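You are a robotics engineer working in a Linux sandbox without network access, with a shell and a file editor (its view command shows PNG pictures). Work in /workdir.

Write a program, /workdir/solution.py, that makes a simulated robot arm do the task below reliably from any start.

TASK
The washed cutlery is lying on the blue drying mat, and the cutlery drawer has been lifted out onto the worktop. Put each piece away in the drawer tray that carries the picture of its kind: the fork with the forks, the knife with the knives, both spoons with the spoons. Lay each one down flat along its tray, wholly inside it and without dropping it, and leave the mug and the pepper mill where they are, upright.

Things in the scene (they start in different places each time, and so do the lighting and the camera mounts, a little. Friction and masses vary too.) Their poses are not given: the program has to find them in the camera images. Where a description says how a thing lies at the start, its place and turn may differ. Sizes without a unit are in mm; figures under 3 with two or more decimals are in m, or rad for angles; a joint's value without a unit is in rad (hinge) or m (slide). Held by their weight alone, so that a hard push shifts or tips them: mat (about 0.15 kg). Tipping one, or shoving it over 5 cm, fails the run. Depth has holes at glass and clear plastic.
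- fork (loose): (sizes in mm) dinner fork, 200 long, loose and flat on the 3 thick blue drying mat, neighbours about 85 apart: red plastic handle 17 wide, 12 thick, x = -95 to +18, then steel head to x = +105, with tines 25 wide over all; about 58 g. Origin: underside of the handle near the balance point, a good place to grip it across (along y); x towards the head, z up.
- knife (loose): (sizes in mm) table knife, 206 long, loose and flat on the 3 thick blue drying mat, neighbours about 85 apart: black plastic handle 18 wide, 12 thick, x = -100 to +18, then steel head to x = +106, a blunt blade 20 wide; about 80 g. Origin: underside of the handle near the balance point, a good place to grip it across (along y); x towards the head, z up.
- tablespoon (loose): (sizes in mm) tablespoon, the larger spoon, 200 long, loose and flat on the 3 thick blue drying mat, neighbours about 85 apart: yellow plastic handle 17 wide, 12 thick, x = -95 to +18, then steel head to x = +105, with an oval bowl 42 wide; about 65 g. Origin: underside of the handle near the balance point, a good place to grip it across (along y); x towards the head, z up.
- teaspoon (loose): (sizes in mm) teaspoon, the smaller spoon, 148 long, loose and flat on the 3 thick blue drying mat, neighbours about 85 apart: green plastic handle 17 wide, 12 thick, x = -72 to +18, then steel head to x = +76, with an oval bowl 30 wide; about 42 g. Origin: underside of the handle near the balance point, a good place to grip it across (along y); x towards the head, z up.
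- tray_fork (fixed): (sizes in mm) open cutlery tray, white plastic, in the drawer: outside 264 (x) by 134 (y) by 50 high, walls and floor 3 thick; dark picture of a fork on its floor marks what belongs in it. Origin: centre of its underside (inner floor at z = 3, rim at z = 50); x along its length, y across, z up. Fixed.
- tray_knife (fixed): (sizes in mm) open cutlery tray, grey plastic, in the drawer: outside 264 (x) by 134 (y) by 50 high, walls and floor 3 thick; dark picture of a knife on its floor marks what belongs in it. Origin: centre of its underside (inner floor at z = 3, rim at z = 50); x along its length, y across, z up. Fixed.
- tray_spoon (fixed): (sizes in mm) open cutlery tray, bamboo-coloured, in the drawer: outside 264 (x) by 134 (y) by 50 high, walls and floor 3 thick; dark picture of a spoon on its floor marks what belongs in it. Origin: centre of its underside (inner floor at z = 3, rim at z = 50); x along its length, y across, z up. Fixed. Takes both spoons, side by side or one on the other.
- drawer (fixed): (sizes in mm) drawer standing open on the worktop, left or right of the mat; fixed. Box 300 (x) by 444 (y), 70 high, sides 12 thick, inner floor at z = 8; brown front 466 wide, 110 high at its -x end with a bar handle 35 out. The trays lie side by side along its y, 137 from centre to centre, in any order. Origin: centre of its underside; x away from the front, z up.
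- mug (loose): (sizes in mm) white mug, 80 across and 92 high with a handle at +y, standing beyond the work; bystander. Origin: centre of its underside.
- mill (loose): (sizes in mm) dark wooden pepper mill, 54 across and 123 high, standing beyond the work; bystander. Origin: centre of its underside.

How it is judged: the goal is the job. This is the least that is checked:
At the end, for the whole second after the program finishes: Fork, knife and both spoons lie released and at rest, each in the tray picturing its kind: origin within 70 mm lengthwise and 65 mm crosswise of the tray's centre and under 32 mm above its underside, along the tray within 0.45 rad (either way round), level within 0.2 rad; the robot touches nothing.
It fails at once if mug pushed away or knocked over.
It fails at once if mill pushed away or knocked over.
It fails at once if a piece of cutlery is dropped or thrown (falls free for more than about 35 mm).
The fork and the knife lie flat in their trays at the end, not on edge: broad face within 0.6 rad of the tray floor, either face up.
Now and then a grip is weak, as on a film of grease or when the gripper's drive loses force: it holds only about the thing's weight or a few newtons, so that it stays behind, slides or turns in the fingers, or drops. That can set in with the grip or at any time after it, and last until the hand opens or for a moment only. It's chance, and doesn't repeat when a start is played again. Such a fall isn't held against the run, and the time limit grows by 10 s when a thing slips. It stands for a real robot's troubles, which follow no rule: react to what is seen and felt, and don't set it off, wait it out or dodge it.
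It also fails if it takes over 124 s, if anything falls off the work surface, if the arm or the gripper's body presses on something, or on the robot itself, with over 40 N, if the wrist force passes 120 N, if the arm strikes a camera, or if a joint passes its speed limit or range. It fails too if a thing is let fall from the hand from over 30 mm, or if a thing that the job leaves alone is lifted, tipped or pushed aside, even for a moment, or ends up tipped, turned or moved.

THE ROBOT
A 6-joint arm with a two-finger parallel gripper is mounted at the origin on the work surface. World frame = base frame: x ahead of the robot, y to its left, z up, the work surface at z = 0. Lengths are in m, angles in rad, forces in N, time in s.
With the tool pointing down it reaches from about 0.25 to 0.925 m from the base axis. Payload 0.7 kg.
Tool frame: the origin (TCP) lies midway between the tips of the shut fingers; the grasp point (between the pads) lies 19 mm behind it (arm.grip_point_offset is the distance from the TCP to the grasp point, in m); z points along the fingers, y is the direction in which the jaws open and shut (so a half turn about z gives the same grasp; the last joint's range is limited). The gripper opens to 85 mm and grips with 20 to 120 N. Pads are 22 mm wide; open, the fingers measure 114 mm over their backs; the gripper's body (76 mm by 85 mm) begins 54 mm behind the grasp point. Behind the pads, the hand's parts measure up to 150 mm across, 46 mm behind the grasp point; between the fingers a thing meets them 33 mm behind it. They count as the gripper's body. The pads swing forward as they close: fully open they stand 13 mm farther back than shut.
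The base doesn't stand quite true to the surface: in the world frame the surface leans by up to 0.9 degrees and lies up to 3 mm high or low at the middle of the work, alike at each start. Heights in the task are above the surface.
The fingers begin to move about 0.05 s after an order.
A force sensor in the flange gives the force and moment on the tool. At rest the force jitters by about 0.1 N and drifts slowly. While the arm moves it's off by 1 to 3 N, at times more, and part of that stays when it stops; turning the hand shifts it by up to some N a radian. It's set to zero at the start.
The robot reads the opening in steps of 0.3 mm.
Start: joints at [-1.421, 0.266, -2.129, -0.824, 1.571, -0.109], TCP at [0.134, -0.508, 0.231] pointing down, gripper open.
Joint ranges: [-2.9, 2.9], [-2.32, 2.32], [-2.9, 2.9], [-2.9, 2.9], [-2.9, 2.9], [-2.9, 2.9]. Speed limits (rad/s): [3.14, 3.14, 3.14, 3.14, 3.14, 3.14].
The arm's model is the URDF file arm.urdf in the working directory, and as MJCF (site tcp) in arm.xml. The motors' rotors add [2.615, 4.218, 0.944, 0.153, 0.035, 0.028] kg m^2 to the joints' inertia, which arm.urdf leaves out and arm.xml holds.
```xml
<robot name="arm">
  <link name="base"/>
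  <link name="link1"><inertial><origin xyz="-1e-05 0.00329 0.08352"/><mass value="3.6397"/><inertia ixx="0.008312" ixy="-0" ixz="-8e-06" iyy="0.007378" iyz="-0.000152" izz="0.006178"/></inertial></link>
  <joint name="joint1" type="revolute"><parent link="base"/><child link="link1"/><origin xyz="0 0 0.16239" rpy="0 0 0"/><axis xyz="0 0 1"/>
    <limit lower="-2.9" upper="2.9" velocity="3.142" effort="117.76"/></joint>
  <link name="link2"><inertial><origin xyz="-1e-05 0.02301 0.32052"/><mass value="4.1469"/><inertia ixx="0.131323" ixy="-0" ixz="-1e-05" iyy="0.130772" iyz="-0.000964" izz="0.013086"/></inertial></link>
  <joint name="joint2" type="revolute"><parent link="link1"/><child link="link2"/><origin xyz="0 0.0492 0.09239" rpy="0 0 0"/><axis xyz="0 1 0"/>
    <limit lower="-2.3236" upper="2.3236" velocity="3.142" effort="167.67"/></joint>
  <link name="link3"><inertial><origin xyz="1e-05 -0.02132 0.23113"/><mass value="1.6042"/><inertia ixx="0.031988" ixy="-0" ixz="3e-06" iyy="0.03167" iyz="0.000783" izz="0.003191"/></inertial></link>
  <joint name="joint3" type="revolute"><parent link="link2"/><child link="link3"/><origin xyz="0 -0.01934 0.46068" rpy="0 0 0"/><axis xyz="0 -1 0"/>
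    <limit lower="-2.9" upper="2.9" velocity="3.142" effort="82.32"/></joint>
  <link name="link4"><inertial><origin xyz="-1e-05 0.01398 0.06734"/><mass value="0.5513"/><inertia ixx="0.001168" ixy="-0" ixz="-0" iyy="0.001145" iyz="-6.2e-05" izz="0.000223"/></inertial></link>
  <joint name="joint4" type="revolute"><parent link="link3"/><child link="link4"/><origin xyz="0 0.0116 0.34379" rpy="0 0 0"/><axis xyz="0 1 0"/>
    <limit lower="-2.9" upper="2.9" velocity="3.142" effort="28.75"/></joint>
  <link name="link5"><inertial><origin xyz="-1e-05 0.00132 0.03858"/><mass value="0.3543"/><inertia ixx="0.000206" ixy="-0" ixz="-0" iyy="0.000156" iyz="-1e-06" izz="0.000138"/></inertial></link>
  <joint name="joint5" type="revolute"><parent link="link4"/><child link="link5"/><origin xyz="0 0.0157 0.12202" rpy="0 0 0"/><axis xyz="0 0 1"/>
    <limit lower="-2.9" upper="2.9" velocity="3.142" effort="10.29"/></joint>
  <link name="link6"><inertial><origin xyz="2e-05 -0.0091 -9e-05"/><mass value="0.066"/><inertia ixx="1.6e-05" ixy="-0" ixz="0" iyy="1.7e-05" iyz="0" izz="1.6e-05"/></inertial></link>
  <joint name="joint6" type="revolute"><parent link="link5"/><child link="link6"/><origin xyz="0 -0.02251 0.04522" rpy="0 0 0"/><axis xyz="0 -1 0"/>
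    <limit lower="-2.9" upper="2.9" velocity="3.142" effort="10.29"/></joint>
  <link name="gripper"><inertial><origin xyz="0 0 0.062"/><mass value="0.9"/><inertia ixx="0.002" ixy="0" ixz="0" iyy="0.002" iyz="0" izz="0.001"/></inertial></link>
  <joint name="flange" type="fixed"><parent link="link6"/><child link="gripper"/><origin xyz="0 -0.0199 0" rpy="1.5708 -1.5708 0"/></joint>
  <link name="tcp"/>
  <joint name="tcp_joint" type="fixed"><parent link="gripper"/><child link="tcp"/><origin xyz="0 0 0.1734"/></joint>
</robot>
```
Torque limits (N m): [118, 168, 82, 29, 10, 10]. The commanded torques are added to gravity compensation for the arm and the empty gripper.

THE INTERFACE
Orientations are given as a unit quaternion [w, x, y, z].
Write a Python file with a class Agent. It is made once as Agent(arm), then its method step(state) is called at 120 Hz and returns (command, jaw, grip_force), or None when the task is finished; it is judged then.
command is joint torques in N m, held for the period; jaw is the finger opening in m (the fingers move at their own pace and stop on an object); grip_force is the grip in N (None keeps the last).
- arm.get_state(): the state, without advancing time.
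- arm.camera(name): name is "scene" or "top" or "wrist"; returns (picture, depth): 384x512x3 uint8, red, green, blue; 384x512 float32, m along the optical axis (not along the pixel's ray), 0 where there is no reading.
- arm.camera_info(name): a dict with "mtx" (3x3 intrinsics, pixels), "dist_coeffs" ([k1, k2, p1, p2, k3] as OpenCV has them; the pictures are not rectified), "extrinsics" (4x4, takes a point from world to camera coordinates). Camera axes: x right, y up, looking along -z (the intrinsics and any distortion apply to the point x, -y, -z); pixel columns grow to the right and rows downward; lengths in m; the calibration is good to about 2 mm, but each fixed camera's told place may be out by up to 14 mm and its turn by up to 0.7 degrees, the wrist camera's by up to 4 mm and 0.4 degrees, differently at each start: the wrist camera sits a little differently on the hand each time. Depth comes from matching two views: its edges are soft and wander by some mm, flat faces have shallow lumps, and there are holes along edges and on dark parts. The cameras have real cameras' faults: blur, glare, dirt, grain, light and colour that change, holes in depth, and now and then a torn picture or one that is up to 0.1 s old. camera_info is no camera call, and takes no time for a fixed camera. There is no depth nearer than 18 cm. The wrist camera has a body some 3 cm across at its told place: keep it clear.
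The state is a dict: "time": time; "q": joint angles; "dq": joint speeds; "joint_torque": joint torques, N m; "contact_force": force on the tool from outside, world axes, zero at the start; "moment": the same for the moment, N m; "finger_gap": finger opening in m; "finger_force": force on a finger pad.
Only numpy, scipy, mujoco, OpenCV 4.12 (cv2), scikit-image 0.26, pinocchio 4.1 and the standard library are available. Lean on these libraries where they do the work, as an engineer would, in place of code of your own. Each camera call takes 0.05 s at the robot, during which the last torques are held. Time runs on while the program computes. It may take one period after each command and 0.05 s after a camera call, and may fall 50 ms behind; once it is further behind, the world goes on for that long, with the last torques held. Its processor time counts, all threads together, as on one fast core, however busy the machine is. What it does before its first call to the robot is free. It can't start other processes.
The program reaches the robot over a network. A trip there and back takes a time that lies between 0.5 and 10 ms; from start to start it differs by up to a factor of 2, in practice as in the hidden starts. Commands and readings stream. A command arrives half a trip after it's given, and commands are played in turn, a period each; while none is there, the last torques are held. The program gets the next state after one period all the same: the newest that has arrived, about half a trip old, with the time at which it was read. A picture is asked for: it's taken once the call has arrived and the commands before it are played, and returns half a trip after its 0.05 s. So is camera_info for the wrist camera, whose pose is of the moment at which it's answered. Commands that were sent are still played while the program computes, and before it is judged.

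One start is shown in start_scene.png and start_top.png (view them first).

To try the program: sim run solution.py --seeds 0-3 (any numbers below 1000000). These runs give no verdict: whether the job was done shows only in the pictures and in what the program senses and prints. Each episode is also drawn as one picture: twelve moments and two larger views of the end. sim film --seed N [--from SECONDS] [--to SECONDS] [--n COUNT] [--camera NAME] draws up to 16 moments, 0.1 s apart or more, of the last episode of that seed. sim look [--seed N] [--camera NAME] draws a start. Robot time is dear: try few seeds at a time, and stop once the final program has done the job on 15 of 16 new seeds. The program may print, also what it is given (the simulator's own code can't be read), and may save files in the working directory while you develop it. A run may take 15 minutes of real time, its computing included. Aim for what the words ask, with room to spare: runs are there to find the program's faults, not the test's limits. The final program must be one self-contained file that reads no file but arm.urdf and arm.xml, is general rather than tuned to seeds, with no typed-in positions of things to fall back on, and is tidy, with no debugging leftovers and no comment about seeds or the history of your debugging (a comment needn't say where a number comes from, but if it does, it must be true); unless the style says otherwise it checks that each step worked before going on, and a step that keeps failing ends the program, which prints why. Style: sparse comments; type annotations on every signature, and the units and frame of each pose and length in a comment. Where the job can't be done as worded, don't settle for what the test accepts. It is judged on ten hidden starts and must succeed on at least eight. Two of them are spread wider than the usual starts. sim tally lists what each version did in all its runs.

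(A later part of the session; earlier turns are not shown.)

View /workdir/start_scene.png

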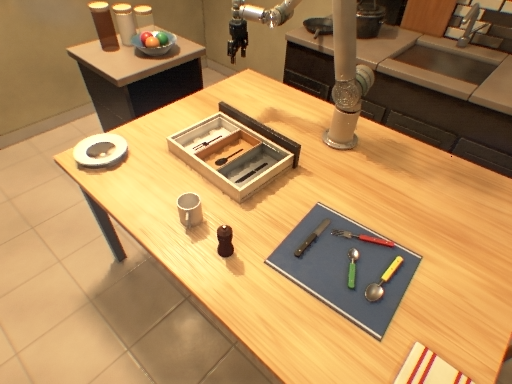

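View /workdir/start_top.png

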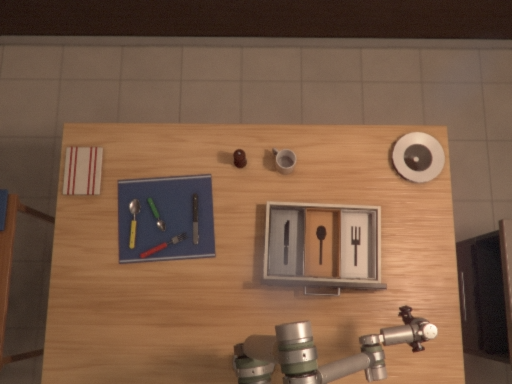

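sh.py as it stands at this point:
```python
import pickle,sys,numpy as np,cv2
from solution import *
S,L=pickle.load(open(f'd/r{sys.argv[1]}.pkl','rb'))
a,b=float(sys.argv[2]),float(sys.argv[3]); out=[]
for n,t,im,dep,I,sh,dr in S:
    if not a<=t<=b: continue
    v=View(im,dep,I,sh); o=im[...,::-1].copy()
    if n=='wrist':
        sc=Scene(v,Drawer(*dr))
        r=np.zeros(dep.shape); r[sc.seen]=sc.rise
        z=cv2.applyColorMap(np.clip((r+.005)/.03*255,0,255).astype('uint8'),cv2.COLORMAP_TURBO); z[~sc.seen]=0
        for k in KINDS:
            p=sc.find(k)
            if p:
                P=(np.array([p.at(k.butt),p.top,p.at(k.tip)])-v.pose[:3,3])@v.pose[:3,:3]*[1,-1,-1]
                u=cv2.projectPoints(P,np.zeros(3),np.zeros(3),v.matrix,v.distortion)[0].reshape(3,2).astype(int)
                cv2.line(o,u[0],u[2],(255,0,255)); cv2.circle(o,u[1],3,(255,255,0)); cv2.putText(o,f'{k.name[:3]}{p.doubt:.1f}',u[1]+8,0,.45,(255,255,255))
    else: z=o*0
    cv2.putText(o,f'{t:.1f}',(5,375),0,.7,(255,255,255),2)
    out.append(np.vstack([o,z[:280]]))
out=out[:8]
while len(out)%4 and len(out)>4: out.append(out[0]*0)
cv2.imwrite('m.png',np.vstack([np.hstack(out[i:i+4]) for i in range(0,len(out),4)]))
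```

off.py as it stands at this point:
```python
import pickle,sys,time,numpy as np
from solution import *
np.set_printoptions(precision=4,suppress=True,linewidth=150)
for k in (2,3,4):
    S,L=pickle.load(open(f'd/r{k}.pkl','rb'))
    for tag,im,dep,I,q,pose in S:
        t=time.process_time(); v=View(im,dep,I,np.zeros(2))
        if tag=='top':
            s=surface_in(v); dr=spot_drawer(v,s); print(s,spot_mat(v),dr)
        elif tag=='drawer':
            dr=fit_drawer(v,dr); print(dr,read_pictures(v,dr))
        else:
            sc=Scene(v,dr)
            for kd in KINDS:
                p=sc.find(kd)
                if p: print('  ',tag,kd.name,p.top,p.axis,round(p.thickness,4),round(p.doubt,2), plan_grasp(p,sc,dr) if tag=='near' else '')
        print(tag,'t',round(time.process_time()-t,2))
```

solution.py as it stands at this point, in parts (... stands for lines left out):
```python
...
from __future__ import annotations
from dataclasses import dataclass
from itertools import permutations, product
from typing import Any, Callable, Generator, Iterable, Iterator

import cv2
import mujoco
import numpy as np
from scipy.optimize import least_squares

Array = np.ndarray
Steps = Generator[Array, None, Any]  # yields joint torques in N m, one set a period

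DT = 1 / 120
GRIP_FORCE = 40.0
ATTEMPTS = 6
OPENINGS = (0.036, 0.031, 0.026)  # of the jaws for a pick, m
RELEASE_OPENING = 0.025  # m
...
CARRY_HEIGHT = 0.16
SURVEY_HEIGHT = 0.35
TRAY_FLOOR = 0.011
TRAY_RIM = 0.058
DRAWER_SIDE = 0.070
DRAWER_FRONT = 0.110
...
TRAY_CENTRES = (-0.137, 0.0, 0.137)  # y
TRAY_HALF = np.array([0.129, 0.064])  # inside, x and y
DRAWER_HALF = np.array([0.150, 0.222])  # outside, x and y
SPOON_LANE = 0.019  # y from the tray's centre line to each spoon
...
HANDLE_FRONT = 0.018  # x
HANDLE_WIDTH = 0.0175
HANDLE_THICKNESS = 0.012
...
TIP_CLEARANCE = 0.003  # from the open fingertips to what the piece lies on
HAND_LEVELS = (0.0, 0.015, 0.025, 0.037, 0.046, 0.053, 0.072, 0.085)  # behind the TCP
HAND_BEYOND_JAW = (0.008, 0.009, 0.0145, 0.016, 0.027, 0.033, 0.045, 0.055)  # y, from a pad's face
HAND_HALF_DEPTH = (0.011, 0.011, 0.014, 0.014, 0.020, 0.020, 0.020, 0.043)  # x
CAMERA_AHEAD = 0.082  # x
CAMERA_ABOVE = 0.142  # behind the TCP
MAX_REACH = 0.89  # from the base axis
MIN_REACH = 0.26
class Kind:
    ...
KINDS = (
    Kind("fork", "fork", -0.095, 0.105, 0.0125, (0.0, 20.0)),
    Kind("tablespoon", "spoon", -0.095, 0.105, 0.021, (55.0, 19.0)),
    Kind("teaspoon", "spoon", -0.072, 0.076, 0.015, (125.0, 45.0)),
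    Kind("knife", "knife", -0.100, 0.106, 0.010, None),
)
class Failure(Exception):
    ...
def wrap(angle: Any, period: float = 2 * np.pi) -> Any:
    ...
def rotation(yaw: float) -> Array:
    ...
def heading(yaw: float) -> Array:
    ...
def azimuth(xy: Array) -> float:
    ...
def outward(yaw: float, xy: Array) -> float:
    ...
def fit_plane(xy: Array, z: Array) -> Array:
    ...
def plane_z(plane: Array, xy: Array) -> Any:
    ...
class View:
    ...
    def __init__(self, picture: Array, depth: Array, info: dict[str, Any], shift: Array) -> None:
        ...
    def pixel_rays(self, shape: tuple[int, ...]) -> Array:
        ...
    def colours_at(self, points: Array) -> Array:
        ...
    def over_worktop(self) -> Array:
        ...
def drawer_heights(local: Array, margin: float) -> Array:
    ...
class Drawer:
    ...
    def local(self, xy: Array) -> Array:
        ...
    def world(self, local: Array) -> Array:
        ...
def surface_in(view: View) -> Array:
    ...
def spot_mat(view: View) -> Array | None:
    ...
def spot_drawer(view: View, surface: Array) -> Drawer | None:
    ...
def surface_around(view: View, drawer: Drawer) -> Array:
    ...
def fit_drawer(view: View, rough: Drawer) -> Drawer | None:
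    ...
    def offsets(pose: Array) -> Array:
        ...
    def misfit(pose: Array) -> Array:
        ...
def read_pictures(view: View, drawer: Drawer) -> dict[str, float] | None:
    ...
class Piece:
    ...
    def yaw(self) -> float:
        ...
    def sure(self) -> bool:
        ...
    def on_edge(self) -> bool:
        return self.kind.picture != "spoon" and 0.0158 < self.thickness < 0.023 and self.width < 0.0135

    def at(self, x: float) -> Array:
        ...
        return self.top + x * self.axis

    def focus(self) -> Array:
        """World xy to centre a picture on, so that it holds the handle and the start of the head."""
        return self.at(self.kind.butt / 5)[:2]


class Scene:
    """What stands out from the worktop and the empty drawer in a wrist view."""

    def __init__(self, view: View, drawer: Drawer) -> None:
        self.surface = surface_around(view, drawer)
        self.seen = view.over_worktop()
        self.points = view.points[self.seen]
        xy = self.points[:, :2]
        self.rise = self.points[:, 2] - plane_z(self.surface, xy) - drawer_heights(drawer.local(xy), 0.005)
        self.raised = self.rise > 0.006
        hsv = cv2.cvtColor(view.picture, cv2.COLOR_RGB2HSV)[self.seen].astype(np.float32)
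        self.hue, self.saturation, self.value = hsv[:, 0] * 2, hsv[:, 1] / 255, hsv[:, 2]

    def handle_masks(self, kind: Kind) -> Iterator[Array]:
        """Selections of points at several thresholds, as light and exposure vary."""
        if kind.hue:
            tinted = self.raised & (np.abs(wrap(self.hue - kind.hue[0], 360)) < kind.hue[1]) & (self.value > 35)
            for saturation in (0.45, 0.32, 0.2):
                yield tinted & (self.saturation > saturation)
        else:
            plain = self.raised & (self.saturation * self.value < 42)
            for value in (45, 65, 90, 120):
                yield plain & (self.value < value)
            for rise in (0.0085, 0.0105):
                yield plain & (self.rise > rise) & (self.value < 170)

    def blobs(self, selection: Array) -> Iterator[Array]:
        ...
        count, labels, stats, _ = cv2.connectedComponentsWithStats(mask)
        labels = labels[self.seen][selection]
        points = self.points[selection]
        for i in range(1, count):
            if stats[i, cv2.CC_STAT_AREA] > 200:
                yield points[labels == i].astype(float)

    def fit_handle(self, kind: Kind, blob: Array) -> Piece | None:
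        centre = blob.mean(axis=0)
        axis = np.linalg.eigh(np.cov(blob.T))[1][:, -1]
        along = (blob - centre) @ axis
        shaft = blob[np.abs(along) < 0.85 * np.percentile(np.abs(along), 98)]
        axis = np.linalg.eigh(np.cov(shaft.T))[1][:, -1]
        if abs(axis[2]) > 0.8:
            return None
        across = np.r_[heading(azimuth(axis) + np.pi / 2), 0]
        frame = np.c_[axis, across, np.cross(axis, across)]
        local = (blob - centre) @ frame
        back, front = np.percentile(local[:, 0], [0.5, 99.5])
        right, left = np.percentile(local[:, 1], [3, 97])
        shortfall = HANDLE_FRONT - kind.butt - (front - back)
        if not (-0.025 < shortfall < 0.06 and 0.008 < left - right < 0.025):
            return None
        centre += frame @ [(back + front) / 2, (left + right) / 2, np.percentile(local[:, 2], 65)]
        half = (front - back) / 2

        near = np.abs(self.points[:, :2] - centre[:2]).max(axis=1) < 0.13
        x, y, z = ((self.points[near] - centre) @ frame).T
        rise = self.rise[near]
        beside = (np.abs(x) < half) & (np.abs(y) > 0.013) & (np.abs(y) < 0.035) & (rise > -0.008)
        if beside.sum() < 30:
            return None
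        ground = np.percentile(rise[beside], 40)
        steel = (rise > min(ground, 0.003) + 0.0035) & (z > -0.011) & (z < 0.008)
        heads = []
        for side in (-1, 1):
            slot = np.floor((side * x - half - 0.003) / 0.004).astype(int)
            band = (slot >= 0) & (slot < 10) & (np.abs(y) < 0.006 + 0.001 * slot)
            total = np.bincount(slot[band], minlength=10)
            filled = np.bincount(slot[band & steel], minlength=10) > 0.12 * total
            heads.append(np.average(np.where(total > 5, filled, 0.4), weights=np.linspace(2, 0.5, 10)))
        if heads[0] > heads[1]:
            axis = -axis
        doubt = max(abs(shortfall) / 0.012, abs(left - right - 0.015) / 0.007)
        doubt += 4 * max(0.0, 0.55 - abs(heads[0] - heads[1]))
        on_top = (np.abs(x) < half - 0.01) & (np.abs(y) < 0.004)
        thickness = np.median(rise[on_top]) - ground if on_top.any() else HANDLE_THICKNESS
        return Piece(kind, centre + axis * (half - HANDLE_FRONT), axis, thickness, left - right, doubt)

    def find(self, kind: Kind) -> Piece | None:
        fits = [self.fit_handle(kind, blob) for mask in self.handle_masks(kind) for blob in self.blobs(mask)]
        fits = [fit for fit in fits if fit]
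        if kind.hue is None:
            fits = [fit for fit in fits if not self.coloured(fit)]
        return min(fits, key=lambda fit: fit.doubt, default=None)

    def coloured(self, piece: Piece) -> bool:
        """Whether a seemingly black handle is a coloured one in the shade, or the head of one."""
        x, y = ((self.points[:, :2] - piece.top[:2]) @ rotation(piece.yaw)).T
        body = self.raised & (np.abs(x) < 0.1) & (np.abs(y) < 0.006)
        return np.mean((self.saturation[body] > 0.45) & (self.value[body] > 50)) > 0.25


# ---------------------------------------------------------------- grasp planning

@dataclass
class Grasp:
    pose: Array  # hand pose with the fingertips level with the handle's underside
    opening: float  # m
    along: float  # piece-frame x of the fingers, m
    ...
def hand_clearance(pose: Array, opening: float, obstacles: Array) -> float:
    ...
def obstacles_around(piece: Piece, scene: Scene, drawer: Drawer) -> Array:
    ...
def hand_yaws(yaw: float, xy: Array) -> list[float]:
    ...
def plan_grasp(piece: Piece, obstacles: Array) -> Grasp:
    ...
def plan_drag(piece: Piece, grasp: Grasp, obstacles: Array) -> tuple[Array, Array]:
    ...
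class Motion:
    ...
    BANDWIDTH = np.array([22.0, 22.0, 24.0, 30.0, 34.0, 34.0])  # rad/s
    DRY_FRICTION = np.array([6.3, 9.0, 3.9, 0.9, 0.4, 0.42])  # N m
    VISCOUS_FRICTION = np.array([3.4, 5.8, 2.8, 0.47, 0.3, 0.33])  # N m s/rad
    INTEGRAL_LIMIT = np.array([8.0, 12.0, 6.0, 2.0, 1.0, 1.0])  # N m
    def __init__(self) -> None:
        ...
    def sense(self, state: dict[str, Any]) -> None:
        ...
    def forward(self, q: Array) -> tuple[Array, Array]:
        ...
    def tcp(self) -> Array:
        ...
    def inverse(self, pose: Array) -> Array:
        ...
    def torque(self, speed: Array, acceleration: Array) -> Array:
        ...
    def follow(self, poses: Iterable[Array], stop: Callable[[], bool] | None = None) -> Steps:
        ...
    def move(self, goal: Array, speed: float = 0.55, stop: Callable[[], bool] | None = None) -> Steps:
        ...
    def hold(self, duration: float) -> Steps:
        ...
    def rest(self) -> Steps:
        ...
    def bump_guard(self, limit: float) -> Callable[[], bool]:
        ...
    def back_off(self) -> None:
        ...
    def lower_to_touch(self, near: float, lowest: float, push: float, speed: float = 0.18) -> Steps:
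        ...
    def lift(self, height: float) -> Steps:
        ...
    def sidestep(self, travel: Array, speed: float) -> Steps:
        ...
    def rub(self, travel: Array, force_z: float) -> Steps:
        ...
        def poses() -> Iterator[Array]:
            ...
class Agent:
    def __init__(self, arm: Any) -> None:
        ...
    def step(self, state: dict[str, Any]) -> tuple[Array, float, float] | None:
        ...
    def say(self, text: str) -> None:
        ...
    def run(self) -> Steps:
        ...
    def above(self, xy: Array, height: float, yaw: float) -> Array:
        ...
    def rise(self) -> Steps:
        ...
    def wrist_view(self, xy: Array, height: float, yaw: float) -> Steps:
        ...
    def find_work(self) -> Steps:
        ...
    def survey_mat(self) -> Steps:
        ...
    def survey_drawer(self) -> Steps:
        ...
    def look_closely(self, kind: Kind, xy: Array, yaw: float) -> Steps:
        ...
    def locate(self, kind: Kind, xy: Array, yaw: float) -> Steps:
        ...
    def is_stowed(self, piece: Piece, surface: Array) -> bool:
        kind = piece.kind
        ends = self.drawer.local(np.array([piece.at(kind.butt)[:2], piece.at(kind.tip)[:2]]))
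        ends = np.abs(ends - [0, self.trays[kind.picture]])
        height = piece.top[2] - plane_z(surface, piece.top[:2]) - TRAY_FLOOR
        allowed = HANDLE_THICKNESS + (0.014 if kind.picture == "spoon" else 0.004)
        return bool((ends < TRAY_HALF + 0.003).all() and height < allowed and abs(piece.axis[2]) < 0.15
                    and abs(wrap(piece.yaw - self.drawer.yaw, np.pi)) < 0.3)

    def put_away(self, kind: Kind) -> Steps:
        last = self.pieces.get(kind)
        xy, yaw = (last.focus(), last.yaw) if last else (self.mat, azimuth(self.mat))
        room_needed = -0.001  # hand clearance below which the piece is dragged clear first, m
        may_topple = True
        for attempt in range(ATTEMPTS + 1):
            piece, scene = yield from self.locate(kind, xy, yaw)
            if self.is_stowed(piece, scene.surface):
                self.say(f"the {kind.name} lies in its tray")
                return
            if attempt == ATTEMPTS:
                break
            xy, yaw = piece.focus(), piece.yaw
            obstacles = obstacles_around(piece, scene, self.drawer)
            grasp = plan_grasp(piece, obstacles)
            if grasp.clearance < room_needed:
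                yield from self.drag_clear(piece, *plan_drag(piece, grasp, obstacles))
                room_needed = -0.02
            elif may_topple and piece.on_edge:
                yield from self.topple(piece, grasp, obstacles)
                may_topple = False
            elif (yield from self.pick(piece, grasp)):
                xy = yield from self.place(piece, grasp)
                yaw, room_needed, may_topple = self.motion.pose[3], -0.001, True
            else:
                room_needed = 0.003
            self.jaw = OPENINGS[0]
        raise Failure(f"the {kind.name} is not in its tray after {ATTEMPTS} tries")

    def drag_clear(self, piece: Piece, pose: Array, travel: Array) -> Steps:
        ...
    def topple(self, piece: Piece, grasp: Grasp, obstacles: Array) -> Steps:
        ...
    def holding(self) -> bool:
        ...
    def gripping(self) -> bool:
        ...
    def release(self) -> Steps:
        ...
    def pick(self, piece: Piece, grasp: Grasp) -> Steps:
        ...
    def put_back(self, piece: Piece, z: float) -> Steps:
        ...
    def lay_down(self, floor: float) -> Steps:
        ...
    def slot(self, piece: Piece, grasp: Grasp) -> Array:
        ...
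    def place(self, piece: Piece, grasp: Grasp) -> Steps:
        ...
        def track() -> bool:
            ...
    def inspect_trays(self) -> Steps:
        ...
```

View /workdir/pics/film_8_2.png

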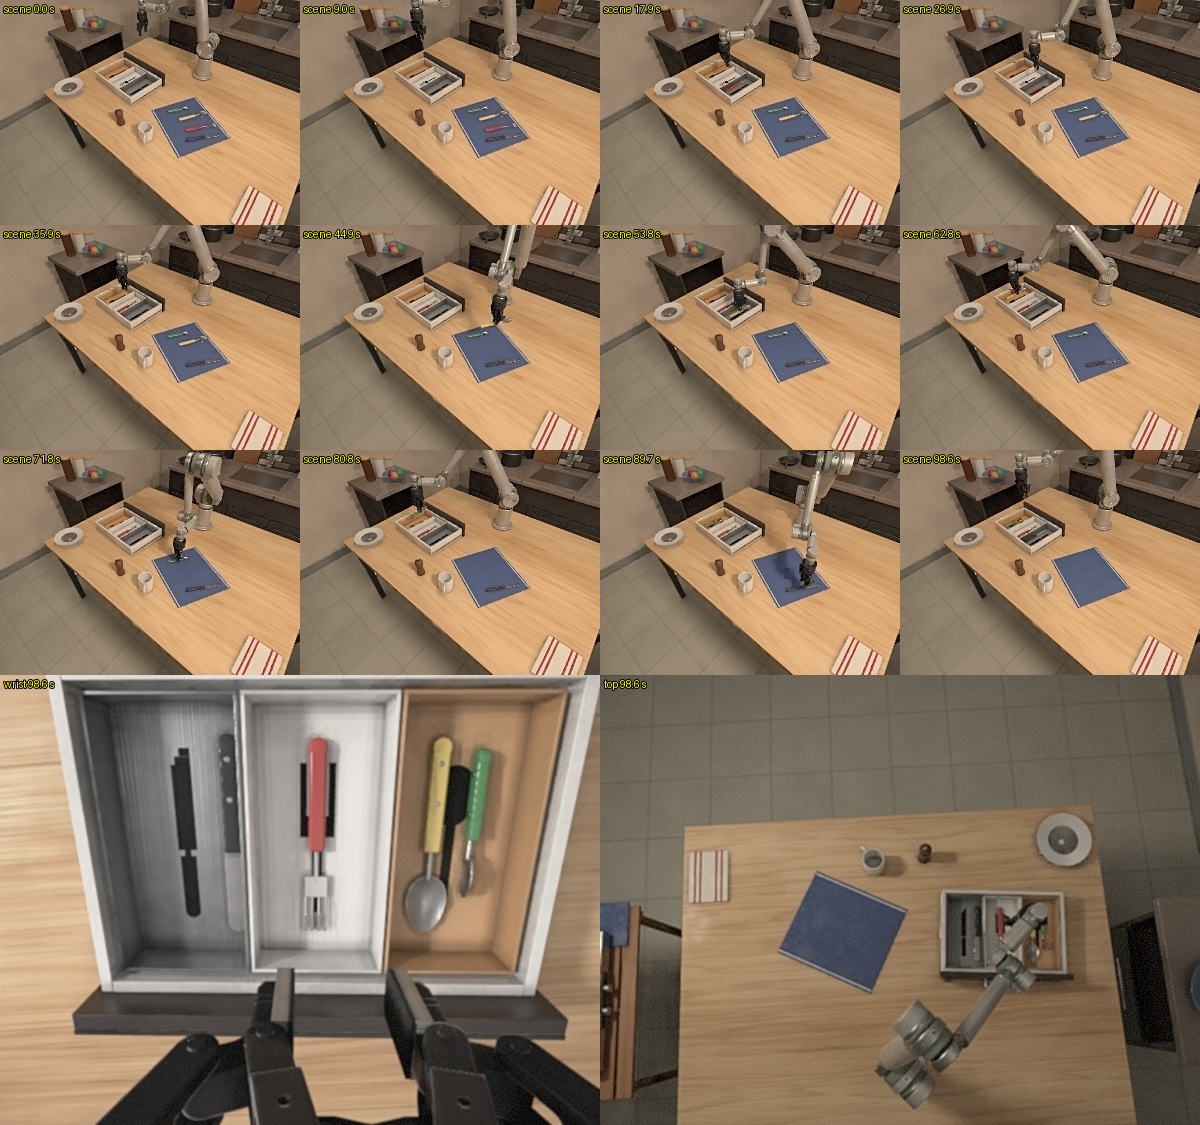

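```bash
cd /workdir; python - <<'E'
s=open('solution.py').read()
def rep(a,b):
    global s
    assert s.count(a)==1,(s.count(a),a); s=s.replace(a,b)
rep('return self.kind.picture != "spoon" and 0.0158 < self.thickness < 0.023 and self.width < 0.0135','return 0.0158 < self.thickness < 0.028 and self.width < 0.014 and abs(self.axis[2]) < 0.2')
rep("""self.drawer.yaw, np.pi)) < 0.3)""","""self.drawer.yaw, np.pi)) < 0.3 and not piece.on_edge)""")
rep("        may_topple = True\n","        topples_left = 2\n")
rep("elif may_topple and","elif topples_left and")
rep("may_topple = False","topples_left -= 1")
rep("yaw, room_needed, may_topple = self.motion.pose[3], -0.001, True","yaw, room_needed, topples_left = self.motion.pose[3], -0.001, 2")
open('solution.py','w').write(s)
E
cat > inj2.txt <<'E'

_C=Agent
class Agent(_C):
    """Test only: grips off centre and slackens so the piece turns."""
    def __init__(s,arm):
        super().__init__(arm); s.t2=-1; s.d2=set()
    def pick(s,p,g):
        first=p.kind.name in TURN and p.kind.name not in s.d2
        if first:
            s.d2.add(p.kind.name); g.along=TURN[p.kind.name]; g.pose[:2]=p.at(g.along)[:2]
        r=yield from super().pick(p,g)
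        if first and r:
            s.say('SLACK'); s.jaw=s.motion.state['finger_gap']
            for i in range(120):
                if s.motion.state['finger_force']>2.5: s.jaw+=0.00005
                yield from s.motion.hold(DT*1.01)
            s.say(f'slack {s.jaw} {s.motion.state["finger_force"]}'); s.jaw=0
        return r
E
(cat solution.py wrap.txt inj.txt inj2.txt; echo "INJ={'teaspoon':.2};TURN={'fork':-.025,'knife':-.03,'tablespoon':.012}") > dbg.py; sim run dbg.py --seeds 2
```

```text
seed 2: ran (112.07 s, 1.13 s of it while the program computed)
  peaks (forces smoothed over 0.04 s; joint_speed as a share of its limit): {'wrist_N': 12.22, 'joint_speed': 0.64}
  printed:
       9.0 s  trays from right to left: spoon, fork, knife
      11.7 s     pick fork top [0.4928 0.2725 0.0068] ax [-0.81  0.59 -0.01] th 0.0121 w 0.0164 doubt 0.33 open 0.036 along -0.025 clr 0.0334
      14.3 s     touch near 0.0138 low -0.0152 -> -0.004627789948266597 herr 0.0000
      15.9 s     gap 0.0156 f 41.2
      15.9 s  SLACK
      16.9 s  slack 0.01734400000000005 0.0
      19.1 s  the fork slipped out of the hand
      21.6 s     pick fork top [0.5022 0.2832 0.0065] ax [-0.86  0.51 -0.01] th 0.0120 w 0.0162 doubt 0.34 open 0.036 along 0.0 clr 0.0183
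      24.4 s     touch near 0.0140 low -0.0150 -> -0.004967913370625188 herr 0.0005
      26.0 s     gap 0.0156 f 41.3
      30.3 s     touch near 0.0277 low -0.0023 -> 0.01558421119537931 herr 0.0005
      33.7 s     fork at [2. 5.] yaw -0.04 pitch 0.00 h 12.0 doubt 0.54 True
      33.7 s  the fork lies in its tray
      36.0 s     pick tablespoon top [0.4436 0.1903 0.008 ] ax [-0.85  0.52 -0.  ] th 0.0121 w 0.0166 doubt 0.34 open 0.036 along 0.012 clr 0.0361
      38.7 s     touch near 0.0156 low -0.0134 -> -0.0037218645516484683 herr 0.0005
      40.3 s     gap 0.0156 f 40.4
      40.3 s  SLACK
      41.3 s  slack 0.01734400000000005 0.0
      43.7 s  the tablespoon slipped out of the hand
      46.3 s     pick tablespoon top [0.4554 0.2117 0.0076] ax [-0.93  0.37 -0.01] th 0.0121 w 0.0164 doubt 0.60 open 0.036 along 0.0 clr 0.0612
      49.0 s     touch near 0.0148 low -0.0142 -> -0.003915510946988138 herr 0.0002
      50.6 s     gap 0.0156 f 41.0
      55.2 s     touch near 0.0297 low -0.0003 -> 0.0173445673501757 herr 0.0005
      57.1 s     tablespoon at [-0. 20.] yaw 0.00 pitch -0.00 h 11.7 doubt 0.39 True
      57.1 s  the tablespoon lies in its tray
      59.5 s     pick teaspoon top [0.4584 0.0852 0.0096] ax [-0.8  0.6 -0. ] th 0.0122 w 0.0167 doubt 0.42 open 0.036 along 0.0 clr 1.0000
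      62.1 s     touch near 0.0171 low -0.0119 -> -0.00221315905920777 herr 0.0005
      63.7 s     gap 0.0156 f 40.8
      64.7 s  INJECT
      65.9 s  the teaspoon slipped out of the hand
      67.6 s     teaspoon at [-13. 234.] yaw 0.21 pitch 0.00 h 11.6 doubt 0.35 False
      67.6 s  dragging the teaspoon into the open
      71.9 s     touch near 0.0308 low 0.0148 -> 0.024014950110813033 herr 0.0002
      75.2 s     teaspoon at [-18. 259.] yaw 0.21 pitch 0.01 h 11.6 doubt 0.37 False
      75.2 s     pick teaspoon top [ 0.4519 -0.2637  0.0223] ax [-0.99 -0.13  0.01] th 0.0119 w 0.0165 doubt 0.37 open 0.031 along 0.0 clr 0.0038
      79.5 s     touch near 0.0294 low 0.0004 -> 0.01130296104657591 herr 0.0002
      81.1 s     gap 0.0156 f 41.2
      84.1 s     touch near 0.0309 low 0.0009 -> 0.018524454320562933 herr 0.0010
      86.1 s     teaspoon at [ 18. -17.] yaw -0.01 pitch 0.00 h 11.7 doubt 0.44 True
      86.1 s  the teaspoon lies in its tray
      89.3 s     pick knife top [0.5462 0.3206 0.0061] ax [-0.79  0.61 -0.01] th 0.0121 w 0.0172 doubt 0.34 open 0.036 along -0.03 clr 1.0000
      92.0 s     touch near 0.0142 low -0.0148 -> -0.0052641463479700945 herr 0.0010
      93.6 s     gap 0.0166 f 40.7
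      93.6 s  SLACK
      94.6 s  slack 0.018411000000000052 0.0
      96.5 s  the knife slipped out of the hand
      98.6 s     pick knife top [0.5468 0.3179 0.0062] ax [-0.67  0.74 -0.01] th 0.0122 w 0.0164 doubt 0.27 open 0.036 along 0.0 clr 1.0000
     101.8 s     touch near 0.0138 low -0.0152 -> -0.005525545249666919 herr 0.0006
     103.4 s     gap 0.0166 f 40.6
     107.4 s     touch near 0.0250 low -0.0050 -> 0.013586280735311762 herr 0.0003
     109.3 s     knife at [1. 2.] yaw -0.00 pitch 0.00 h 11.9 doubt 0.38 True
     109.3 s  the knife lies in its tray
     110.4 s     fork at [-1.  1.] yaw -0.01 pitch 0.00 h 11.7 doubt 0.19 True
     110.4 s     tablespoon at [ 1. 20.] yaw -0.00 pitch 0.00 h 11.5 doubt 0.44 True
     110.4 s     teaspoon at [ 17. -17.] yaw -0.02 pitch 0.00 h 11.7 doubt 0.46 True
     110.4 s     knife at [1. 1.] yaw -0.01 pitch 0.00 h 11.7 doubt 0.32 True
     110.4 s  done: all four pieces were seen lying in their trays
    saved 8 camerr [0.0042 0.0042]
seed 2 drawn, picture: /workdir/pics/film_9_2.png
1 run
```

```bash
cd /workdir; python sh.py 8 31 34; cat > inj2.txt <<'E'

_C=Agent
from scipy.spatial.transform import Rotation as _R
class Agent(_C):
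    """Test only: leaves a piece pitched in the fingers or standing on edge."""
    def __init__(s,arm):
        super().__init__(arm); s.d2=set(); s.tilt=np.zeros(3); m=s.motion; f=m.forward
        def fw(q):
            p,r=f(q); return p,r@_R.from_rotvec(-s.tilt).as_matrix()
        m.forward=fw
    def tiltto(s,t,T=1.3):
        a=s.tilt.copy(); n=int(T/DT)
        def g():
            for u in np.linspace(0,1,n):
                s.tilt=a+(np.array(t)-a)*u*u*(3-2*u); yield s.motion.pose
        yield from s.motion.follow(g())
    def pick(s,p,g):
        n=p.kind.name; first=n not in s.d2; s.d2.add(n)
        if first and n in PITCH:
            yield from s.tiltto([0,PITCH[n],0]); g.pose[2]+=.004
        r=yield from super().pick(p,g)
        if first and n in PITCH:
            yield from s.tiltto([0,0,0]); s.height_error-=0.0 ; s.say('PITCHED')
        if first and r and n in ROLL:
            yield from s.tiltto([ROLL[n],0,0],1.6); yield from s.motion.lift(-.115); s.jaw=.026
            yield from s.motion.hold(.4); yield from s.rise(); yield from s.tiltto([0,0,0],1.6); s.say('ROLLED'); return False
        return r
E
(cat solution.py wrap.txt inj2.txt; echo "PITCH={'fork':.6,'tablespoon':-.7};ROLL={'knife':1.25,'teaspoon':1.25}") > dbg.py; sim run dbg.py --seeds 3
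```

View /workdir/m.png

```text
seed 3: ran (93.62 s, 0.95 s of it while the program computed)
  peaks (forces smoothed over 0.04 s; joint_speed as a share of its limit): {'wrist_N': 10.44, 'joint_speed': 0.65}
  printed:
       8.1 s  trays from right to left: knife, spoon, fork
      12.5 s     pick fork top [ 0.4527 -0.3782  0.0174] ax [ 0.94  0.34 -0.  ] th 0.0120 w 0.0163 doubt 0.26 open 0.036 along 0.0 clr 0.0194
      15.1 s     touch near 0.0284 low -0.0006 -> 0.008567670146835238 herr 0.0000
      16.7 s     gap 0.0156 f 40.7
      18.0 s  PITCHED
      23.1 s     touch near 0.0152 low -0.0148 -> 0.004062691479503111 herr -0.0008
      25.1 s     fork at [7. 0.] yaw 0.01 pitch -0.00 h 11.8 doubt 0.33 True
      25.1 s  the fork lies in its tray
      28.7 s     pick tablespoon top [ 0.4637 -0.1048  0.0133] ax [ 0.97 -0.23 -0.  ] th 0.0120 w 0.0163 doubt 0.45 open 0.036 along 0.0 clr 0.0581
      31.4 s     touch near 0.0235 low -0.0055 -> 0.005506092918896838 herr -0.0008
      32.2 s  no firm grip on the tablespoon
      33.6 s     gap 0.0251 f 0.0
      34.9 s  PITCHED
      35.5 s     pick tablespoon top [ 0.4639 -0.105   0.0133] ax [ 0.97 -0.24 -0.  ] th 0.0120 w 0.0161 doubt 0.41 open 0.036 along 0.0 clr 0.0572
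      38.3 s     touch near 0.0205 low -0.0085 -> 0.0005123638113369577 herr 0.0002
      39.9 s     gap 0.0156 f 40.8
      43.6 s     touch near 0.0170 low -0.0130 -> 0.005262682404035851 herr -0.0008
      45.5 s     tablespoon at [ -0. -19.] yaw 0.01 pitch -0.00 h 11.7 doubt 0.58 True
      45.5 s  the tablespoon lies in its tray
      47.8 s     pick teaspoon top [ 0.521  -0.2306  0.0151] ax [ 0.89 -0.46  0.  ] th 0.0119 w 0.0165 doubt 0.26 open 0.036 along 0.0 clr 0.0400
      50.5 s     touch near 0.0213 low -0.0077 -> 0.0021883415883268142 herr -0.0008
      52.1 s     gap 0.0156 f 41.3
      56.9 s  ROLLED
      57.5 s     pick teaspoon top [ 0.5247 -0.2233  0.0152] ax [ 0.91 -0.42  0.  ] th 0.0121 w 0.0168 doubt 0.26 open 0.036 along 0.0 clr 0.0493
      60.2 s     touch near 0.0212 low -0.0078 -> 0.0020897044035511902 herr -0.0010
      61.8 s     gap 0.0156 f 41.3
      66.0 s     touch near 0.0163 low -0.0137 -> 0.004606951543118021 herr -0.0011
      68.0 s     teaspoon at [-17.  19.] yaw 0.01 pitch -0.01 h 11.6 doubt 0.33 True
      68.0 s  the teaspoon lies in its tray
      70.7 s     pick knife top [ 0.4213 -0.3197  0.0169] ax [1.   0.07 0.  ] th 0.0122 w 0.0175 doubt 0.36 open 0.036 along 0.0 clr 1.0000
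      73.5 s     touch near 0.0229 low -0.0061 -> 0.0034822072974401985 herr -0.0011
      75.1 s     gap 0.0166 f 40.1
      79.9 s  ROLLED
      80.5 s     pick knife top [ 0.4212 -0.3155  0.0165] ax [ 1.    0.09 -0.  ] th 0.0121 w 0.0172 doubt 0.31 open 0.036 along 0.0 clr 1.0000
      83.3 s     touch near 0.0220 low -0.0070 -> 0.0034438584822683582 herr -0.0014
      84.9 s     gap 0.0166 f 40.1
      88.9 s     touch near 0.0181 low -0.0119 -> 0.006770098661881885 herr -0.0010
      90.9 s     knife at [0. 1.] yaw 0.02 pitch -0.00 h 11.6 doubt 0.30 True
      90.9 s  the knife lies in its tray
      91.9 s     fork at [ 8. -0.] yaw -0.01 pitch -0.00 h 11.4 doubt 0.16 True
      91.9 s     tablespoon at [ -1. -18.] yaw 0.02 pitch -0.00 h 11.6 doubt 0.73 True
      91.9 s     teaspoon at [-17.  19.] yaw 0.01 pitch -0.02 h 11.1 doubt 0.32 True
      91.9 s     knife at [-0.  0.] yaw 0.02 pitch -0.01 h 11.4 doubt 0.43 True
      91.9 s  done: all four pieces were seen lying in their trays
    saved 9 camerr [0.0013 0.0013]
seed 3 drawn, picture: /workdir/pics/film_10_3.png
1 run
```

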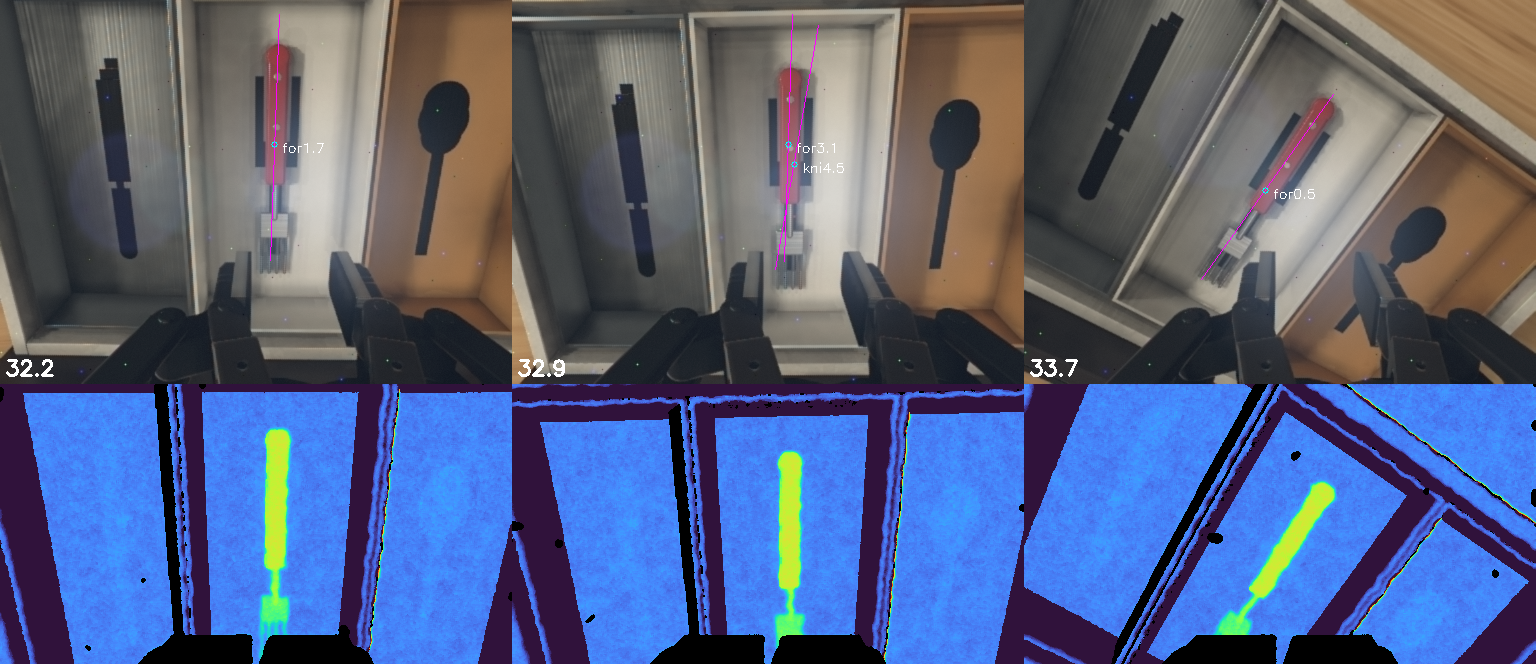

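```bash
cd /workdir; cp solution.py old.py; python - <<'E'
s=open('solution.py').read()
def rep(a,b):
    global s
    assert s.count(a)==1,(s.count(a),a); s=s.replace(a,b)
def between(a,b,new):
    global s
    i=s.index(a); j=s.index(b,i) if b else len(s); s=s[:i]+new+s[j:]
between("    def handle_masks(","    def fit_handle(",'''    def tinted(self, kind: Kind, saturation: float) -> Array:
        centre, tolerance = kind.hue
        near = np.abs(wrap(self.hue - centre, 360)) < tolerance
        return near & (self.saturation > saturation) & (self.value > 35)

    def blobs(self, selection: Array) -> Iterator[Array]:
        """Connected groups of the selected raised points, as indices of those."""
        mask = np.zeros(self.raised.shape, np.uint8)
        mask[self.raised] = selection
        mask = cv2.morphologyEx(mask, cv2.MORPH_CLOSE, np.ones((3, 3)))
        mask = cv2.morphologyEx(mask, cv2.MORPH_OPEN, np.ones((3, 3)))
        mask = cv2.morphologyEx(mask, cv2.MORPH_CLOSE, np.ones((7, 7)))
        count, labels, stats, _ = cv2.connectedComponentsWithStats(mask)
        labels = labels[self.raised] * selection
        for i in range(1, count):
            if stats[i, cv2.CC_STAT_AREA] > 200:
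                yield np.flatnonzero(labels == i)

    def handle_blobs(self, kind: Kind) -> Iterator[Array]:
        """Candidates by colour at several thresholds, as the light varies, and by height, for glare."""
        if kind.hue:
            for saturation in (0.45, 0.3, 0.15):
                yield from self.blobs(self.tinted(kind, saturation))
            yield from (blob for blob in self.bars if self.tinted(kind, 0.25)[blob].mean() > 0.3)
        else:
            chroma = self.saturation * self.value
            blobs = [blob for value in (45, 65, 90, 120) for blob in self.blobs((chroma < 42) & (self.value < value))]
            yield from (blob for blob in blobs + self.bars if np.median(chroma[blob]) < 45)

''')
between("        self.seen = view.over","    def tinted(",'''        seen = view.over_worktop()
        self.points = view.points[seen]
        xy = self.points[:, :2]
        self.rise = self.points[:, 2] - plane_z(self.surface, xy) - drawer_heights(drawer.local(xy), 0.005)
        self.raised = np.zeros_like(seen)
        self.raised[seen] = self.rise > 0.006
        self.raised_points = view.points[self.raised].astype(float)
        hsv = cv2.cvtColor(view.picture, cv2.COLOR_RGB2HSV)[self.raised].astype(np.float32)
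        self.hue, self.saturation, self.value = hsv[:, 0] * 2, hsv[:, 1] / 255, hsv[:, 2]
        rise = self.rise[self.rise > 0.006]
        self.bars = [blob for level in (0.0085, 0.0103, 0.013) for blob in self.blobs(rise > level)]

''')
between("    def find(","# ---------------------------------------------------------------- grasp",'''    def find(self, kind: Kind) -> Piece | None:
        fits = (self.fit_handle(kind, self.raised_points[blob]) for blob in self.handle_blobs(kind))
        return min(filter(None, fits), key=lambda fit: fit.doubt, default=None)


''')
rep("""        if heads[0] > heads[1]:
            axis = -axis
""","""        side = 1 if heads[1] > heads[0] else -1
        axis = side * axis
""")
rep("""        on_top =""","""        # The knife's blade is as wide as its handle; the others narrow to a neck.
        neck = (np.abs(side * x - half - 0.008) < 0.003) & (np.abs(y) < 0.012)
        if neck.sum() > 10 and left - right > 0.014:
            broad = np.mean(steel[neck]) - 0.62
            self.dbg=(kind.name,broad)
            doubt += 12 * max(0.0, broad if kind.hue else -broad)
        on_top =""")
rep("        return Piece(kind, centre + axis * (half - HANDLE_FRONT), axis, thickness, left - right, doubt)","        p= Piece(kind, centre + axis * (half - HANDLE_FRONT), axis, thickness, left - right, doubt);p.dbg=getattr(self,'dbg',None);return p")
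open('solution.py','w').write(s)
E
sed -i 's/r\[sc.seen\]/r[v.over_worktop()]/; s/~sc.seen/~v.over_worktop()/' sh.py
cat > off.py <<'E'
import pickle,sys,time,numpy as np,old
import solution as N
B={k.name:[] for k in N.KINDS};tot=[0,0];T=[]
for k in sys.argv[1:]:
    S,L=pickle.load(open(f'd/r{k}.pkl','rb'))
    for n,t,im,dep,I,sh,dr in S:
        if n!='wrist':continue
        t0=time.process_time();a=N.Scene(N.View(im,dep,I,sh),N.Drawer(*dr)); ps=[a.find(x) for x in N.KINDS];T.append(time.process_time()-t0); b=old.Scene(old.View(im,dep,I,sh),old.Drawer(*dr))
        for p,kd in zip(ps,old.KINDS):
            q=b.find(kd); ps_,qs=bool(p and p.sure),bool(q and q.sure); tot[0]+=ps_;tot[1]+=qs
            if qs and p and getattr(p,'dbg',0): B[kd.name].append(p.dbg[1]+.62)
            if ps_!=qs or (ps_ and np.linalg.norm(p.top-q.top)>.003) or (p and p.doubt<2.5 and not q): print(k,round(t,1),kd.name,p and (round(p.doubt,2),p.top.round(3)),q and (round(q.doubt,2),q.top.round(3)))
print(tot,np.median(T))
for k,v in B.items(): print(k,v and np.percentile(v,[0,5,50,95,100]).round(2))
E
OMP_NUM_THREADS=1 python off.py 5 6 7 8 9
```

```text
5 4.0 teaspoon (np.float64(0.23), array([ 0.487,  0.419, -0.   ])) (np.float64(0.35), array([ 0.482,  0.42 , -0.001]))
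5 7.6 tablespoon (np.float64(0.08), array([0.477, 0.264, 0.002])) (np.float64(0.39), array([0.481, 0.264, 0.002]))
5 13.1 fork (np.float64(0.04), array([ 0.509,  0.475, -0.001])) (np.float64(0.24), array([ 0.505,  0.475, -0.001]))
6 3.9 fork (np.float64(0.33), array([0.441, 0.396, 0.009])) (np.float64(0.5), array([0.445, 0.397, 0.009]))
6 7.4 tablespoon (np.float64(0.29), array([0.476, 0.223, 0.011])) (np.float64(0.52), array([0.483, 0.224, 0.011]))
6 7.4 teaspoon (np.float64(0.11), array([0.5  , 0.129, 0.013])) (np.float64(0.48), array([0.493, 0.128, 0.013]))
6 18.6 tablespoon (np.float64(0.42), array([0.482, 0.226, 0.009])) (np.float64(0.62), array([0.485, 0.226, 0.009]))
6 32.2 tablespoon (np.float64(0.85), array([0.468, 0.221, 0.011])) (np.float64(5.76), array([0.484, 0.224, 0.011]))
6 33.7 tablespoon (np.float64(0.39), array([0.483, 0.226, 0.011])) (np.float64(0.56), array([0.486, 0.225, 0.011]))
6 35.1 tablespoon (np.float64(0.44), array([0.483, 0.223, 0.011])) (np.float64(0.73), array([0.486, 0.223, 0.011]))
6 47.2 teaspoon (np.float64(0.17), array([0.494, 0.129, 0.012])) (np.float64(0.31), array([0.49 , 0.129, 0.012]))
6 70.2 fork (np.float64(0.39), array([ 0.45 , -0.379,  0.027])) (np.float64(0.5), array([ 0.461, -0.38 ,  0.027]))
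7 3.4 knife (np.float64(0.37), array([0.538, 0.323, 0.006])) (np.float64(0.52), array([0.541, 0.318, 0.006]))
7 6.8 tablespoon (np.float64(0.2), array([0.441, 0.191, 0.007])) (np.float64(0.35), array([0.448, 0.187, 0.007]))
7 11.8 teaspoon (np.float64(0.95), array([0.442, 0.096, 0.01 ])) (np.float64(2.4), array([0.458, 0.086, 0.01 ]))
7 36.4 fork (np.float64(0.43), array([ 0.463, -0.386,  0.024])) (np.float64(1.73), array([ 0.48 , -0.387,  0.024]))
7 37.1 fork (np.float64(0.49), array([ 0.464, -0.386,  0.024])) (np.float64(2.69), array([ 0.491, -0.388,  0.024]))
7 38.0 fork (np.float64(0.43), array([ 0.463, -0.386,  0.024])) (np.float64(0.55), array([ 0.466, -0.384,  0.024]))
7 40.4 knife (np.float64(0.49), array([0.547, 0.319, 0.006])) (np.float64(0.59), array([0.545, 0.313, 0.005]))
8 3.3 knife (np.float64(0.23), array([0.538, 0.322, 0.005])) (np.float64(0.46), array([0.541, 0.318, 0.005]))
8 6.7 teaspoon (np.float64(0.24), array([0.457, 0.086, 0.009])) (np.float64(0.39), array([0.461, 0.082, 0.008]))
8 11.7 fork (np.float64(0.07), array([0.49 , 0.275, 0.007])) (np.float64(0.33), array([0.493, 0.273, 0.007]))
8 11.7 teaspoon (np.float64(0.99), array([0.443, 0.096, 0.01 ])) (np.float64(2.46), array([0.458, 0.087, 0.01 ]))
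8 32.2 fork (np.float64(0.59), array([ 0.465, -0.386,  0.024])) (np.float64(1.75), array([ 0.48 , -0.387,  0.024]))
8 32.9 fork (np.float64(0.49), array([ 0.465, -0.385,  0.024])) (np.float64(3.08), array([ 0.497, -0.387,  0.024]))
8 33.7 fork (np.float64(0.26), array([ 0.455, -0.385,  0.024])) (np.float64(0.54), array([ 0.465, -0.383,  0.024]))
8 36.0 knife (np.float64(0.43), array([0.547, 0.319, 0.006])) (np.float64(0.64), array([0.547, 0.315, 0.005]))
8 66.7 teaspoon (np.float64(0.14), array([ 0.449, -0.289,  0.022])) (np.float64(0.42), array([ 0.456, -0.288,  0.023]))
[183, 176] 0.26377111500000083
fork [0.17 0.24 0.31 0.37 0.38]
tablespoon [0.19 0.25 0.31 0.37 0.98]
teaspoon [0.21 0.23 0.32 0.4  0.92]
knife [0.27 0.65 0.79 0.88 0.91]
```

```bash
cd /workdir; python - <<'E'
s=open('solution.py').read()
def rep(a,b):
    global s
    assert s.count(a)==1,(s.count(a),a); s=s.replace(a,b)
def between(a,b,new):
    global s
    i=s.index(a); j=s.index(b,i) if b else len(s); s=s[:i]+new+s[j:]
between("    def fit_handle(","    def find(",'''    def fit_handle(self, kind: Kind, blob: Array) -> Piece | None:
        bar = fit_bar(blob)
        if bar is None:
            return None
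        centre, frame, length, width = bar
        shortfall, half = HANDLE_FRONT - kind.butt - length, length / 2
        if not (-0.025 < shortfall < 0.06 and 0.008 < width < 0.025):
            return None
        near = np.abs(self.points[:, :2] - centre[:2]).max(axis=1) < 0.13
        x, y, z = ((self.points[near] - centre) @ frame).T
        rise = self.rise[near]
        beside = (np.abs(x) < half) & (np.abs(y) > 0.013) & (np.abs(y) < 0.035) & (rise > -0.008)
        on_top = (np.abs(x) < half - 0.01) & (np.abs(y) < 0.004)
        if beside.sum() < 30 or on_top.sum() < 30:
            return None
        ground = np.percentile(rise[beside], 40)

        # The head is at the end past which something goes on at about the handle's level.
        steel = (rise > min(ground, 0.003) + 0.0035) & (z > -0.012) & (z < 0.008)
        heads = []
        for side in (-1, 1):
            slot = np.floor((side * x - half - 0.003) / 0.004).astype(int)
            band = (slot >= 0) & (slot < 10) & (np.abs(y) < 0.006 + 0.001 * slot)
            total = np.bincount(slot[band], minlength=10)
            filled = np.bincount(slot[band & steel], minlength=10) > 0.12 * total
            heads.append(np.average(np.where(total > 5, filled, 0.4), weights=np.linspace(2, 0.5, 10)))
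        side = 1 if heads[1] > heads[0] else -1
        doubt = max(abs(shortfall) / 0.012, (abs(width - 0.015) - 0.002) / 0.005)
        doubt += 4 * max(0.0, 0.55 - abs(heads[0] - heads[1]))

        # The knife's blade is as wide as its handle; the others narrow to a neck.
        neck = (np.abs(side * x - half - 0.008) < 0.003) & (np.abs(y) < 0.012)
        if neck.sum() > 10 and width > 0.014:
            broad = np.mean(steel[neck]) - 0.55
            doubt += min(1.2, 10 * max(0.0, broad)) if kind.hue else 10 * max(0.0, -broad)
        axis = side * frame[:, 0]
        thickness = np.median(rise[on_top]) - ground
        return Piece(kind, centre + axis * (half - HANDLE_FRONT), axis, thickness, width, doubt)

''')
rep("class Scene:",'''def long_axis_frame(points: Array) -> Array:
    """Columns: the points' long axis, the level direction across it, and the upward normal."""
    axis = np.linalg.eigh(np.cov(points.T))[1][:, -1]
    across = np.r_[heading(azimuth(axis) + np.pi / 2), 0]
    return np.c_[axis, across, np.cross(axis, across)]


def fit_bar(points: Array) -> tuple[Array, Array, float, float] | None:
    """Centre of the upper face, frame, length and width (m) of the points' longest full-width stretch."""
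    x, y, _ = (points @ long_axis_frame(points)).T
    slices = ((x - x.min()) / 0.003).astype(int)
    index = np.arange(slices.max() + 1)
    widths = ndimage.maximum(y, slices, index) - ndimage.minimum(y, slices, index)
    widths = ndimage.median_filter(widths, 3, mode="nearest")
    runs = ndimage.label(widths >= 0.6 * np.median(widths))[0]
    kept = runs[slices] == np.bincount(runs[runs > 0]).argmax()
    points, x = points[kept], x[kept]
    shaft = points[np.abs(x - (x.min() + x.max()) / 2) < 0.42 * np.ptp(x)]
    if len(shaft) < 100:
        return None
    frame = long_axis_frame(shaft)
    if abs(frame[2, 0]) > 0.8:
        return None
    x, y, z = (points @ frame).T
    back, front = np.percentile(x, [0.3, 99.7])
    right, left = np.percentile(y, [3, 97])
    return frame @ [(back + front) / 2, (left + right) / 2, np.percentile(z, 65)], frame, front - back, left - right


class Scene:''')
rep("from scipy.optimize","from scipy import ndimage\nfrom scipy.optimize")
open('solution.py','w').write(s)
E
OMP_NUM_THREADS=1 python off.py 5 6 7 8 9
```

```text
5 23.3 fork (np.float64(2.06), array([ 0.528, -0.153,  0.016])) (np.float64(0.8), array([ 0.528, -0.153,  0.016]))
5 47.4 knife (np.float64(1.08), array([0.496, 0.368, 0.   ])) (np.float64(0.87), array([0.497, 0.367, 0.001]))
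6 3.9 fork (np.float64(3.0), array([0.473, 0.402, 0.009])) (np.float64(0.5), array([0.445, 0.397, 0.009]))
6 7.4 tablespoon None (np.float64(0.52), array([0.483, 0.224, 0.011]))
6 7.4 teaspoon (np.float64(0.31), array([0.496, 0.129, 0.013])) (np.float64(0.48), array([0.493, 0.128, 0.013]))
6 18.6 tablespoon (np.float64(1.78), array([0.489, 0.228, 0.009])) (np.float64(0.62), array([0.485, 0.226, 0.009]))
6 33.7 tablespoon (np.float64(0.32), array([0.483, 0.225, 0.011])) (np.float64(0.56), array([0.486, 0.225, 0.011]))
6 35.1 tablespoon (np.float64(2.26), array([0.493, 0.226, 0.011])) (np.float64(0.73), array([0.486, 0.223, 0.011]))
6 57.0 tablespoon (np.float64(2.3), array([ 0.486, -0.263,  0.025])) (np.float64(0.31), array([ 0.468, -0.26 ,  0.025]))
6 58.9 knife (np.float64(1.14), array([0.412, 0.286, 0.01 ])) (np.float64(0.66), array([0.412, 0.286, 0.01 ]))
6 70.2 knife (np.float64(1.38), array([ 0.44 , -0.517,  0.029])) (np.float64(0.82), array([ 0.44 , -0.516,  0.029]))
6 72.3 tablespoon (np.float64(4.32), array([ 0.503, -0.265,  0.025])) (np.float64(0.32), array([ 0.468, -0.263,  0.026]))
7 3.4 knife (np.float64(0.22), array([0.539, 0.322, 0.006])) (np.float64(0.52), array([0.541, 0.318, 0.006]))
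7 9.1 knife (np.float64(0.91), array([ 0.599, -0.3  ,  0.053])) (np.float64(1.36), array([ 0.593, -0.357,  0.052]))
7 36.4 fork (np.float64(0.33), array([ 0.462, -0.386,  0.024])) (np.float64(1.73), array([ 0.48 , -0.387,  0.024]))
7 37.1 fork (np.float64(0.5), array([ 0.465, -0.386,  0.024])) (np.float64(2.69), array([ 0.491, -0.388,  0.024]))
7 38.0 fork (np.float64(0.37), array([ 0.462, -0.386,  0.024])) (np.float64(0.55), array([ 0.466, -0.384,  0.024]))
7 40.4 knife (np.float64(0.47), array([0.547, 0.318, 0.006])) (np.float64(0.59), array([0.545, 0.313, 0.005]))
7 75.6 fork (np.float64(0.38), array([ 0.463, -0.386,  0.024])) (np.float64(0.63), array([ 0.467, -0.385,  0.024]))
7 76.5 knife (np.float64(1.71), array([ 0.436, -0.268,  0.03 ])) None
8 3.3 knife (np.float64(0.2), array([0.539, 0.322, 0.005])) (np.float64(0.46), array([0.541, 0.318, 0.005]))
8 32.2 fork (np.float64(0.47), array([ 0.465, -0.385,  0.024])) (np.float64(1.75), array([ 0.48 , -0.387,  0.024]))
8 32.9 fork (np.float64(0.32), array([ 0.463, -0.385,  0.024])) (np.float64(3.08), array([ 0.497, -0.387,  0.024]))
8 33.7 fork (np.float64(0.52), array([ 0.464, -0.386,  0.024])) (np.float64(0.54), array([ 0.465, -0.383,  0.024]))
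8 36.0 knife (np.float64(0.45), array([0.547, 0.318, 0.006])) (np.float64(0.64), array([0.547, 0.315, 0.005]))
8 66.7 fork (np.float64(0.32), array([ 0.463, -0.386,  0.024])) (np.float64(0.63), array([ 0.467, -0.385,  0.024]))
[171, 176] 0.2893807170000011
fork []
tablespoon []
teaspoon []
knife []
```

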